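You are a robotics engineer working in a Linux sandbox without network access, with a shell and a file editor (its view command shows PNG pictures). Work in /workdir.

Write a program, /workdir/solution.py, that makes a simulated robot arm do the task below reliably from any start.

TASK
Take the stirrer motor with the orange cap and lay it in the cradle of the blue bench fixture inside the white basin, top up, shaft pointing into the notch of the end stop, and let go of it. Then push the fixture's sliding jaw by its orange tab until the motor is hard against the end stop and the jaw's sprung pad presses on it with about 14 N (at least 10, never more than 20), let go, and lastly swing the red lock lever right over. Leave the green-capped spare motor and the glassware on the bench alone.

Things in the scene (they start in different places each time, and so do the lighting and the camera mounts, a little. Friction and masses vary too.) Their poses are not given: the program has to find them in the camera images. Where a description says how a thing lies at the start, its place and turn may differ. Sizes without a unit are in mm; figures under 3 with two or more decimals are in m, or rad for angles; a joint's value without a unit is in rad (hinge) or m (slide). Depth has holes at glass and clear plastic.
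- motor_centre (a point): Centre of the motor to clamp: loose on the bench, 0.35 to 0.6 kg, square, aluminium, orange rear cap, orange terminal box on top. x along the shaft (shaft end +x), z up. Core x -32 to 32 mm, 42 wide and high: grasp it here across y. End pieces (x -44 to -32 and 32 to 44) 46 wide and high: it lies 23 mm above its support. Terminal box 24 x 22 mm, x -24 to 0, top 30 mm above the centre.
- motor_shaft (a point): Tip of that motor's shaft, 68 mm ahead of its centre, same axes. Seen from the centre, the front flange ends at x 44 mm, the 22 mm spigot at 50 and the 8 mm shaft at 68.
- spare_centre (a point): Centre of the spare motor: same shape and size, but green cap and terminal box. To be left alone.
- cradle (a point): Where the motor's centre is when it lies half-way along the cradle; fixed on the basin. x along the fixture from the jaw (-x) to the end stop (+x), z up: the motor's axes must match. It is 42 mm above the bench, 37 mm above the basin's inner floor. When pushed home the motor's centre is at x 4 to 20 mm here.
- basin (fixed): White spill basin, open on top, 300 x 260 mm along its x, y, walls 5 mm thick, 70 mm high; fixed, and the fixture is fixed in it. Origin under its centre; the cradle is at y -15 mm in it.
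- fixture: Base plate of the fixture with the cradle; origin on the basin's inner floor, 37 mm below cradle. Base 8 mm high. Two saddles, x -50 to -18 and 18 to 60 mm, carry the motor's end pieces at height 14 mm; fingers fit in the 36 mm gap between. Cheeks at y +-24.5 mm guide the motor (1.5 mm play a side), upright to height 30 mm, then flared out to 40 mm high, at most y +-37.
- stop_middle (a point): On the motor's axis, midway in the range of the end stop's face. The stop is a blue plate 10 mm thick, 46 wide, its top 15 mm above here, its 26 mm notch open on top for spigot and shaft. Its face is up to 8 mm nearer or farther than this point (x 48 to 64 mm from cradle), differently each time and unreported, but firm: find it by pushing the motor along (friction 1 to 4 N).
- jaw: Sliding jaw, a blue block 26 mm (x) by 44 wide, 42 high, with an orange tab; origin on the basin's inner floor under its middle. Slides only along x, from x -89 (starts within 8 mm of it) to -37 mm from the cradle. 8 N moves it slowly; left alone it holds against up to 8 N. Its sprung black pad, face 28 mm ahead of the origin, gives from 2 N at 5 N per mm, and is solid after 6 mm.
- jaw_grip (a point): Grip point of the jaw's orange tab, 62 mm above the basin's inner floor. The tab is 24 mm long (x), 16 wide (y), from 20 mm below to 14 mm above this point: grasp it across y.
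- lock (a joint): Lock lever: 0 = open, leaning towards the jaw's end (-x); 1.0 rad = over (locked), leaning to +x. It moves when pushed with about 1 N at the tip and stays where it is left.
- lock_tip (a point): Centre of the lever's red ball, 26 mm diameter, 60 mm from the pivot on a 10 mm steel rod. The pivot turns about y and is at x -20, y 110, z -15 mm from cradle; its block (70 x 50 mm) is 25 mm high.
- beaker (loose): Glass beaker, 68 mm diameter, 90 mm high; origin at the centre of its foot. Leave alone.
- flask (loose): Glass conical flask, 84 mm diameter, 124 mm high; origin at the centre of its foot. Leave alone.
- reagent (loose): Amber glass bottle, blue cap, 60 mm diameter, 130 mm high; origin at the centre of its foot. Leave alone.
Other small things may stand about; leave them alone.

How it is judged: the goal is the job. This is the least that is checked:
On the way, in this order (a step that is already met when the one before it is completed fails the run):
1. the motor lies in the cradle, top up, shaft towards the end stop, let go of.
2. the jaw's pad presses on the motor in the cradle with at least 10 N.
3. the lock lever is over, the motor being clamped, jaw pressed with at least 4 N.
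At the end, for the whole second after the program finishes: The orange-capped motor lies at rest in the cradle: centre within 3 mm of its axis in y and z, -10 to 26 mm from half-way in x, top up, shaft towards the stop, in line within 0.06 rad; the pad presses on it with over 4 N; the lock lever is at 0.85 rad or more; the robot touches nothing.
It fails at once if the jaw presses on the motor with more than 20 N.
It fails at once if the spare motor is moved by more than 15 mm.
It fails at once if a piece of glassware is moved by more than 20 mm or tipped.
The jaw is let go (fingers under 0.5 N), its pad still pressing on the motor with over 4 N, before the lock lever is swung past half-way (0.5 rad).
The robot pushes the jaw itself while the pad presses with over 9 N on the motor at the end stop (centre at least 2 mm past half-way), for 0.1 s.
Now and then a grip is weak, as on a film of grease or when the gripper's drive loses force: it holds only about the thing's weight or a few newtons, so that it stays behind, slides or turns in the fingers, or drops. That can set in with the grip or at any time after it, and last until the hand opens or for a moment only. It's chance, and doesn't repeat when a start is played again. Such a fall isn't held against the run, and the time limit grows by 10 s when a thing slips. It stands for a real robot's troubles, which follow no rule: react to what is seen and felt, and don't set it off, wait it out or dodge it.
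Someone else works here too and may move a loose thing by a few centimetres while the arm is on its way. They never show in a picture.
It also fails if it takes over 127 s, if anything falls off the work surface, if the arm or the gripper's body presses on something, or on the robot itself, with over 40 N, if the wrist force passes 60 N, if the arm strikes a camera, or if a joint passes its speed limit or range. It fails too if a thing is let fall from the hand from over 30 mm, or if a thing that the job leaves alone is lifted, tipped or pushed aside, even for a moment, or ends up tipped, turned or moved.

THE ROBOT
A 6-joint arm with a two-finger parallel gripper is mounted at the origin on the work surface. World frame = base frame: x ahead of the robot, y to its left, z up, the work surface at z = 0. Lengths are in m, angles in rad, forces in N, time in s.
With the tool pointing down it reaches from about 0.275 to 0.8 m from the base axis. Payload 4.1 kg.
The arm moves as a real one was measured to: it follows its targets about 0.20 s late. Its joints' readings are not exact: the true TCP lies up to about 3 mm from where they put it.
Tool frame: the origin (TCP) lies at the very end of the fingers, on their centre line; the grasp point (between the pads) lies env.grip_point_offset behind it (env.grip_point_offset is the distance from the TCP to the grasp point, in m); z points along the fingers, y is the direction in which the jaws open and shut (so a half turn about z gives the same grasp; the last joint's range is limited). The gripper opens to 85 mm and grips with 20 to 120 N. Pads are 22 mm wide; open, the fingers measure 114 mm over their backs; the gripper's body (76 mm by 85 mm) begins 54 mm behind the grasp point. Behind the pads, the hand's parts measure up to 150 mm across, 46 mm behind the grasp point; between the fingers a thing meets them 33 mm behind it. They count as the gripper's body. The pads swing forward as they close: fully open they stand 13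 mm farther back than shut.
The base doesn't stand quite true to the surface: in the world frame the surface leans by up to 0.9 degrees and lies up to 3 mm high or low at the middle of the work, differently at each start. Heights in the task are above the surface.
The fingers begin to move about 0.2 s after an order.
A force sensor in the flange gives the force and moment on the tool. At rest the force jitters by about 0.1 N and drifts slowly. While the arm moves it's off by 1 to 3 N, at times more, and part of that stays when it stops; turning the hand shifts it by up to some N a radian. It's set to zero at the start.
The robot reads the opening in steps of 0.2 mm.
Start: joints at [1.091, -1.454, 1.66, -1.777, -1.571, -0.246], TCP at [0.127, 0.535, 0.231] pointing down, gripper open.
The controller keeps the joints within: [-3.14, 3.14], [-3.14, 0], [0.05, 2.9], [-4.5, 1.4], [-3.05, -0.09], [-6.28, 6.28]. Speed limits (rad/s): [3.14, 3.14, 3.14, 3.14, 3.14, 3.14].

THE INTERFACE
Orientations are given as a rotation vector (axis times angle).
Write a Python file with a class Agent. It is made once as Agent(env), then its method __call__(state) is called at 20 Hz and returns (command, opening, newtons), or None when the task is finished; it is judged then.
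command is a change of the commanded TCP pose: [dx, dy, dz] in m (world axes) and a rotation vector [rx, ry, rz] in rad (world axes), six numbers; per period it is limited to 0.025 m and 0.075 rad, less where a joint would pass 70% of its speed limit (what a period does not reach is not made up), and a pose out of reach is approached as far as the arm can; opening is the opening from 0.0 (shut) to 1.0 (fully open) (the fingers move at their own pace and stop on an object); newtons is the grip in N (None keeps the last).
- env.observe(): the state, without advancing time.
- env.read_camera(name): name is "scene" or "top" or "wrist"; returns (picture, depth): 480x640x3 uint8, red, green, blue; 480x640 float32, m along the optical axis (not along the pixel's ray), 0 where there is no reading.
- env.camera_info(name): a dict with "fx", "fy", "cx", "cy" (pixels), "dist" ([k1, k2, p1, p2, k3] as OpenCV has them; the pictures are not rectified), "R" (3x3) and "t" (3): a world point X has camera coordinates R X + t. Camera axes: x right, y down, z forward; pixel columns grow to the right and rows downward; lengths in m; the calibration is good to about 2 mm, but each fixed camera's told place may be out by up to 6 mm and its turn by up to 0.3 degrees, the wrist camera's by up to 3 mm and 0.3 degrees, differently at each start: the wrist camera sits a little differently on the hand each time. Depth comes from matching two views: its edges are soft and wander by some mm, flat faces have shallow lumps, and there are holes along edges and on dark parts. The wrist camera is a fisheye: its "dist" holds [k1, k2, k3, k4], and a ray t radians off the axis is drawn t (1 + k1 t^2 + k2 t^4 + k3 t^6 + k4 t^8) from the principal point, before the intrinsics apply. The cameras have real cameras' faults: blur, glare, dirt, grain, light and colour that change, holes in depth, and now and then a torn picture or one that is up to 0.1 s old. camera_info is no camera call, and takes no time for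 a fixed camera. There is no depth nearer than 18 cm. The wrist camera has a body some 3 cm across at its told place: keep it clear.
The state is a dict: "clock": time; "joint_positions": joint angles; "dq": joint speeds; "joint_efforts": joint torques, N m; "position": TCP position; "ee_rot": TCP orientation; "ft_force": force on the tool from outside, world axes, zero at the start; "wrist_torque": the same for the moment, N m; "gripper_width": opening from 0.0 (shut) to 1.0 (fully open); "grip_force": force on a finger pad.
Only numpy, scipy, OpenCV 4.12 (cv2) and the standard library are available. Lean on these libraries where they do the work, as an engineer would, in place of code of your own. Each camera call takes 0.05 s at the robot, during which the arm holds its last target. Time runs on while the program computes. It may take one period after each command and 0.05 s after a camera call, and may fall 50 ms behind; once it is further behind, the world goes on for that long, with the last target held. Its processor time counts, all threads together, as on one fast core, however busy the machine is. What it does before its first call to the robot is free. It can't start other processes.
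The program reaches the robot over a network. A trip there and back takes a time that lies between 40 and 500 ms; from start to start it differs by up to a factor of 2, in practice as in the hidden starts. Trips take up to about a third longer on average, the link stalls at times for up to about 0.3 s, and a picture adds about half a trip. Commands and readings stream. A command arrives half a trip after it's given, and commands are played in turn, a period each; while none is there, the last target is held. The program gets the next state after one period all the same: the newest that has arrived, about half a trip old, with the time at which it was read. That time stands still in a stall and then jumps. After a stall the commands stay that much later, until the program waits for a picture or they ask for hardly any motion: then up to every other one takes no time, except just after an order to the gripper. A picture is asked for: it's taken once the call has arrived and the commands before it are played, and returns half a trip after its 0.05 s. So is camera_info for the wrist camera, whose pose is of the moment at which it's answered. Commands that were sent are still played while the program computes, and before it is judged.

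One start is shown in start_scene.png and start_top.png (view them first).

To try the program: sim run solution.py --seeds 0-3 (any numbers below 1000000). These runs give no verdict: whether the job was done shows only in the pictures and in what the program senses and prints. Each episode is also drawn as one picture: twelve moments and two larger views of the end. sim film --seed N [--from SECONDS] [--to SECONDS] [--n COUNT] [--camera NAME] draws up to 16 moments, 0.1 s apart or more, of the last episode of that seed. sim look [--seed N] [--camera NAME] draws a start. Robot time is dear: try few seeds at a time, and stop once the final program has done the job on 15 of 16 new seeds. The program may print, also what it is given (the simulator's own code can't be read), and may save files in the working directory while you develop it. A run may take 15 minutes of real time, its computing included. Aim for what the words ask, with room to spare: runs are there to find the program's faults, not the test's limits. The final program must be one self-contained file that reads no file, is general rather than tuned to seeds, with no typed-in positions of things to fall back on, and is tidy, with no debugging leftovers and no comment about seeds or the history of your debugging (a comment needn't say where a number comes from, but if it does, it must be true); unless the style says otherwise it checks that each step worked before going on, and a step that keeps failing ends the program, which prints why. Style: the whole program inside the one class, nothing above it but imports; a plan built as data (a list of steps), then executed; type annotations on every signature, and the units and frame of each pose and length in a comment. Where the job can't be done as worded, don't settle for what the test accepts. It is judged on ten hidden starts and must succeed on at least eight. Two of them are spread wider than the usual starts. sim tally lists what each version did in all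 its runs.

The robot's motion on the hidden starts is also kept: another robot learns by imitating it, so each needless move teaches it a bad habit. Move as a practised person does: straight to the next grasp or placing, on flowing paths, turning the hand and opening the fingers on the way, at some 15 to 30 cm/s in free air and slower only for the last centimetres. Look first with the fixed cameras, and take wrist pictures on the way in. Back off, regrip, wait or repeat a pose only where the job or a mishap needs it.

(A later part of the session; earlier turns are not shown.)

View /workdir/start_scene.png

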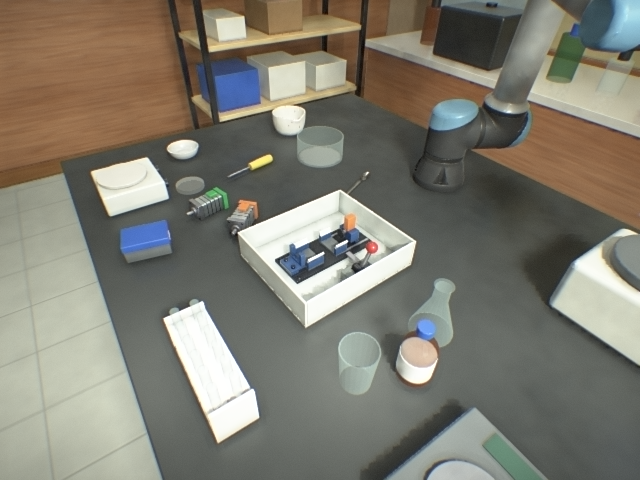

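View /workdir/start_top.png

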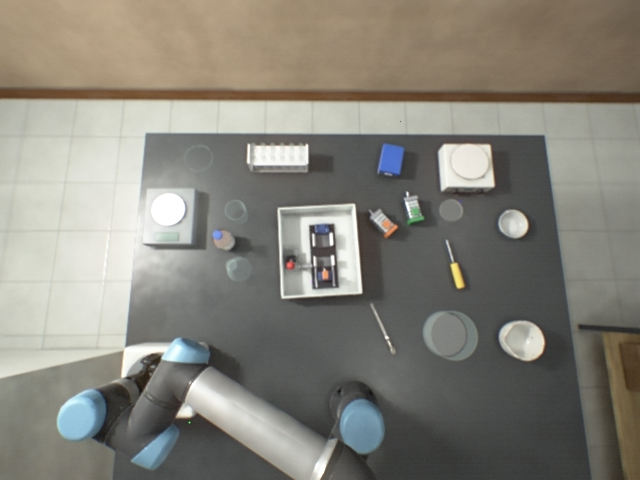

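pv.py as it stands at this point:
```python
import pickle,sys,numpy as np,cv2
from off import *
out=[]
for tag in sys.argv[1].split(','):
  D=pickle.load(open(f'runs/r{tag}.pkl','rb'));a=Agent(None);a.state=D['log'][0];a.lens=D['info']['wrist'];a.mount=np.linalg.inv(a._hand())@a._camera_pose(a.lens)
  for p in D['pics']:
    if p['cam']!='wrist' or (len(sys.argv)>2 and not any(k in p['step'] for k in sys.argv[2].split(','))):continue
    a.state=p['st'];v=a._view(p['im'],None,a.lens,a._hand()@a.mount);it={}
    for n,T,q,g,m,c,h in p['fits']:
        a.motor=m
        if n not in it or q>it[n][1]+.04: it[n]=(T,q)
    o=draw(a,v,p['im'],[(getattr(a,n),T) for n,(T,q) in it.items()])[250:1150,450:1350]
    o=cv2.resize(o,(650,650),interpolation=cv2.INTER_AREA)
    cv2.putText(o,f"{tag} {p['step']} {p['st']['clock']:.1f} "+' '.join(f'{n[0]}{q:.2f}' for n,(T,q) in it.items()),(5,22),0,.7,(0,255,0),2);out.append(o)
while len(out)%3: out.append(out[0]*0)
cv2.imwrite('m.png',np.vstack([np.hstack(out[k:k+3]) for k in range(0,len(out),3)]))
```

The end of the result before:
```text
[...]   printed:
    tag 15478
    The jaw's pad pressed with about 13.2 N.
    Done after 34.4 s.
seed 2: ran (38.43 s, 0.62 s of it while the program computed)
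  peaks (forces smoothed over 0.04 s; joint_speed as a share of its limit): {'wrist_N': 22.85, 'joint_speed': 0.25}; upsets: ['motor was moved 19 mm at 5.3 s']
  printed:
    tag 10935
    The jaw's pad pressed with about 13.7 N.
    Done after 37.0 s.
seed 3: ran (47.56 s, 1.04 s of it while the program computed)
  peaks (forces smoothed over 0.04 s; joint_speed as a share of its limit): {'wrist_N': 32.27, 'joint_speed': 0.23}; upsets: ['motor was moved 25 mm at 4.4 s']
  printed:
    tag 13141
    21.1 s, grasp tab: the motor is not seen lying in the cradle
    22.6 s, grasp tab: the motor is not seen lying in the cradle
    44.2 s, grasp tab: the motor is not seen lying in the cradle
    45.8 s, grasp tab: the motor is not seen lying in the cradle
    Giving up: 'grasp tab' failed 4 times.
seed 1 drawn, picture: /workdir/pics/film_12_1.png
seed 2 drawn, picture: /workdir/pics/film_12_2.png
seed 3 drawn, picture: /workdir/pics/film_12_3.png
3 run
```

```bash
cd /workdir; python3 sm.py 15478,10935,13141; python3 pv.py 13141
```

View /workdir/m.png

```text
== 15478 grasp (0.0, -0.004, 0.042, 0.057) held [-3.2 -2.7 -8.8] end 33.7583
  0.7 find basi B 0.93 [ 3.7  6.3 -4.9 -0.0  0.0 -0.7]
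  6.2 approach  M 0.68 [ -83.5 -525.5  -20.6   -0.0    0.0   -9.2] | B 0.63 [ 1.8 17.2 -3.6  0.0  0.0 -0.6]
  11.7 lay motor M 0.55 [ 3.7 18.9 74.3  0.0  0.2 -0.6] | M 0.73 [-2.7 20.0 73.6  0.1 13.6 -0.7] | M 0.74 [-2.7 19.9 72.9  0.1 12.9 -0.7] | M 0.74 [-5.3 20.1 76.6  0.1 22.9 -0.6] | M 0.65 [-5.8 20.1 78.7  0.2 26.9 -0.6] | B 1.00 [0.0 0.0 0.0 0.0 0.0 0.0]
  16.0 grasp tab M 0.78 [ 2.6  0.7  0.4  0.1 -0.5  0.4] | T 1.00 [-87.6   0.3  -0.0  -0.0   0.0   0.0]
  34.4 swing lev 
  touch at [-2.7  0.1  7.3] peak [ 4.2  0.3 23.5]
  push 12.9s travel 29.0 slide 9.1 late 9.5 first [ 0.6 -0.2 -0.2] max [-22.3  -0.6   1.8]
  final lean 0.55 motor [16.6 -1.4 -3.1  0.1  0.1  0.1] 0.69 squeeze 0.3 mm 0.91
== 10935 grasp (0.0, -0.012, 0.042, 0.057) held [  0.5   1.4 -12.7] end 36.2917
  0.9 find basi B 0.99 [12.6  1.9  4.0  0.0 -0.0 -0.4]
  6.6 approach  M 0.66 [  73.2 -446.1  -18.2    0.0   -0.0  -30.9] | B 0.00 [12.6  1.9  4.0  0.0 -0.0 -0.4]
  11.9 lay motor M 0.79 [11.8  0.4 77.2 -0.0 -0.5 -0.4] | B 0.98 [-0.0  0.0  0.0 -0.0  0.0  0.0]
  16.2 grasp tab M 0.80 [-0.3  1.7  0.2  0.0  0.0 -0.0] | T 0.90 [-85.9   0.2   0.0   0.0  -0.0  -0.0]
  37.0 swing lev 
  touch at [-1.3 -0.1  2.1] peak [-1.1 -0.3  8.5]
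  push 14.2s travel 25.8 slide 8.6 late 9.2 first [-0.0  0.0  0.0] max [-22.7  -0.3   1.6]
  final lean 0.52 motor [14.9 -0.6 -3.5 -0.1 -0.0  0.2] 0.76 squeeze 0.3 mm 0.98
== 13141 grasp (-0.011, 0.0225, 0.022, 0.037) held [11.8  0.8 18.6] end 45.825
  0.9 find basi B 0.97 [ 3.8 -6.4  0.2 -0.1 -0.0 -0.4]
  6.4 approach  M 0.65 [  58.4 -152.6  -19.2   -0.1   -0.0    6.3] | B 0.74 [-1.6 -0.9  2.0 -0.1 -0.0 -0.2]
  15.8 lay motor M 0.71 [-1.9 -1.3 75.6 -0.1 -0.2 -0.2] | B 1.00 [-0.2  0.1  0.2 -0.1 -0.0 -0.0]
  20.8 grasp tab M 0.40 [-6.4 -0.5  6.8 -0.1 -0.5 -0.8]
  22.3 grasp tab M 0.39 [-6.3 -0.6  6.3 -0.0 -0.6 -0.4]
  26.4 find moto 
  31.0 approach  M 0.74 [-19.2  -0.1  -1.3   0.2  -1.8  -0.3] | B 0.99 [-0.1 -0.1 -0.4 -0.0 -0.0  0.0]
  39.8 lay motor M 0.67 [-0.6 -0.8 74.2 -0.0 -0.2  0.0] | B 0.99 [ 0.0 -0.0  0.0 -0.0  0.0 -0.0]
  44.1 grasp tab M 0.43 [-6.4 -1.3  6.6 -0.0 -0.7  0.2]
  45.6 grasp tab M 0.41 [-6.3 -1.3  6.5 -0.0 -0.7  0.3]
  touch at [-1.4 -0.0  0.6] peak [-3.0  0.0 14.6]
```

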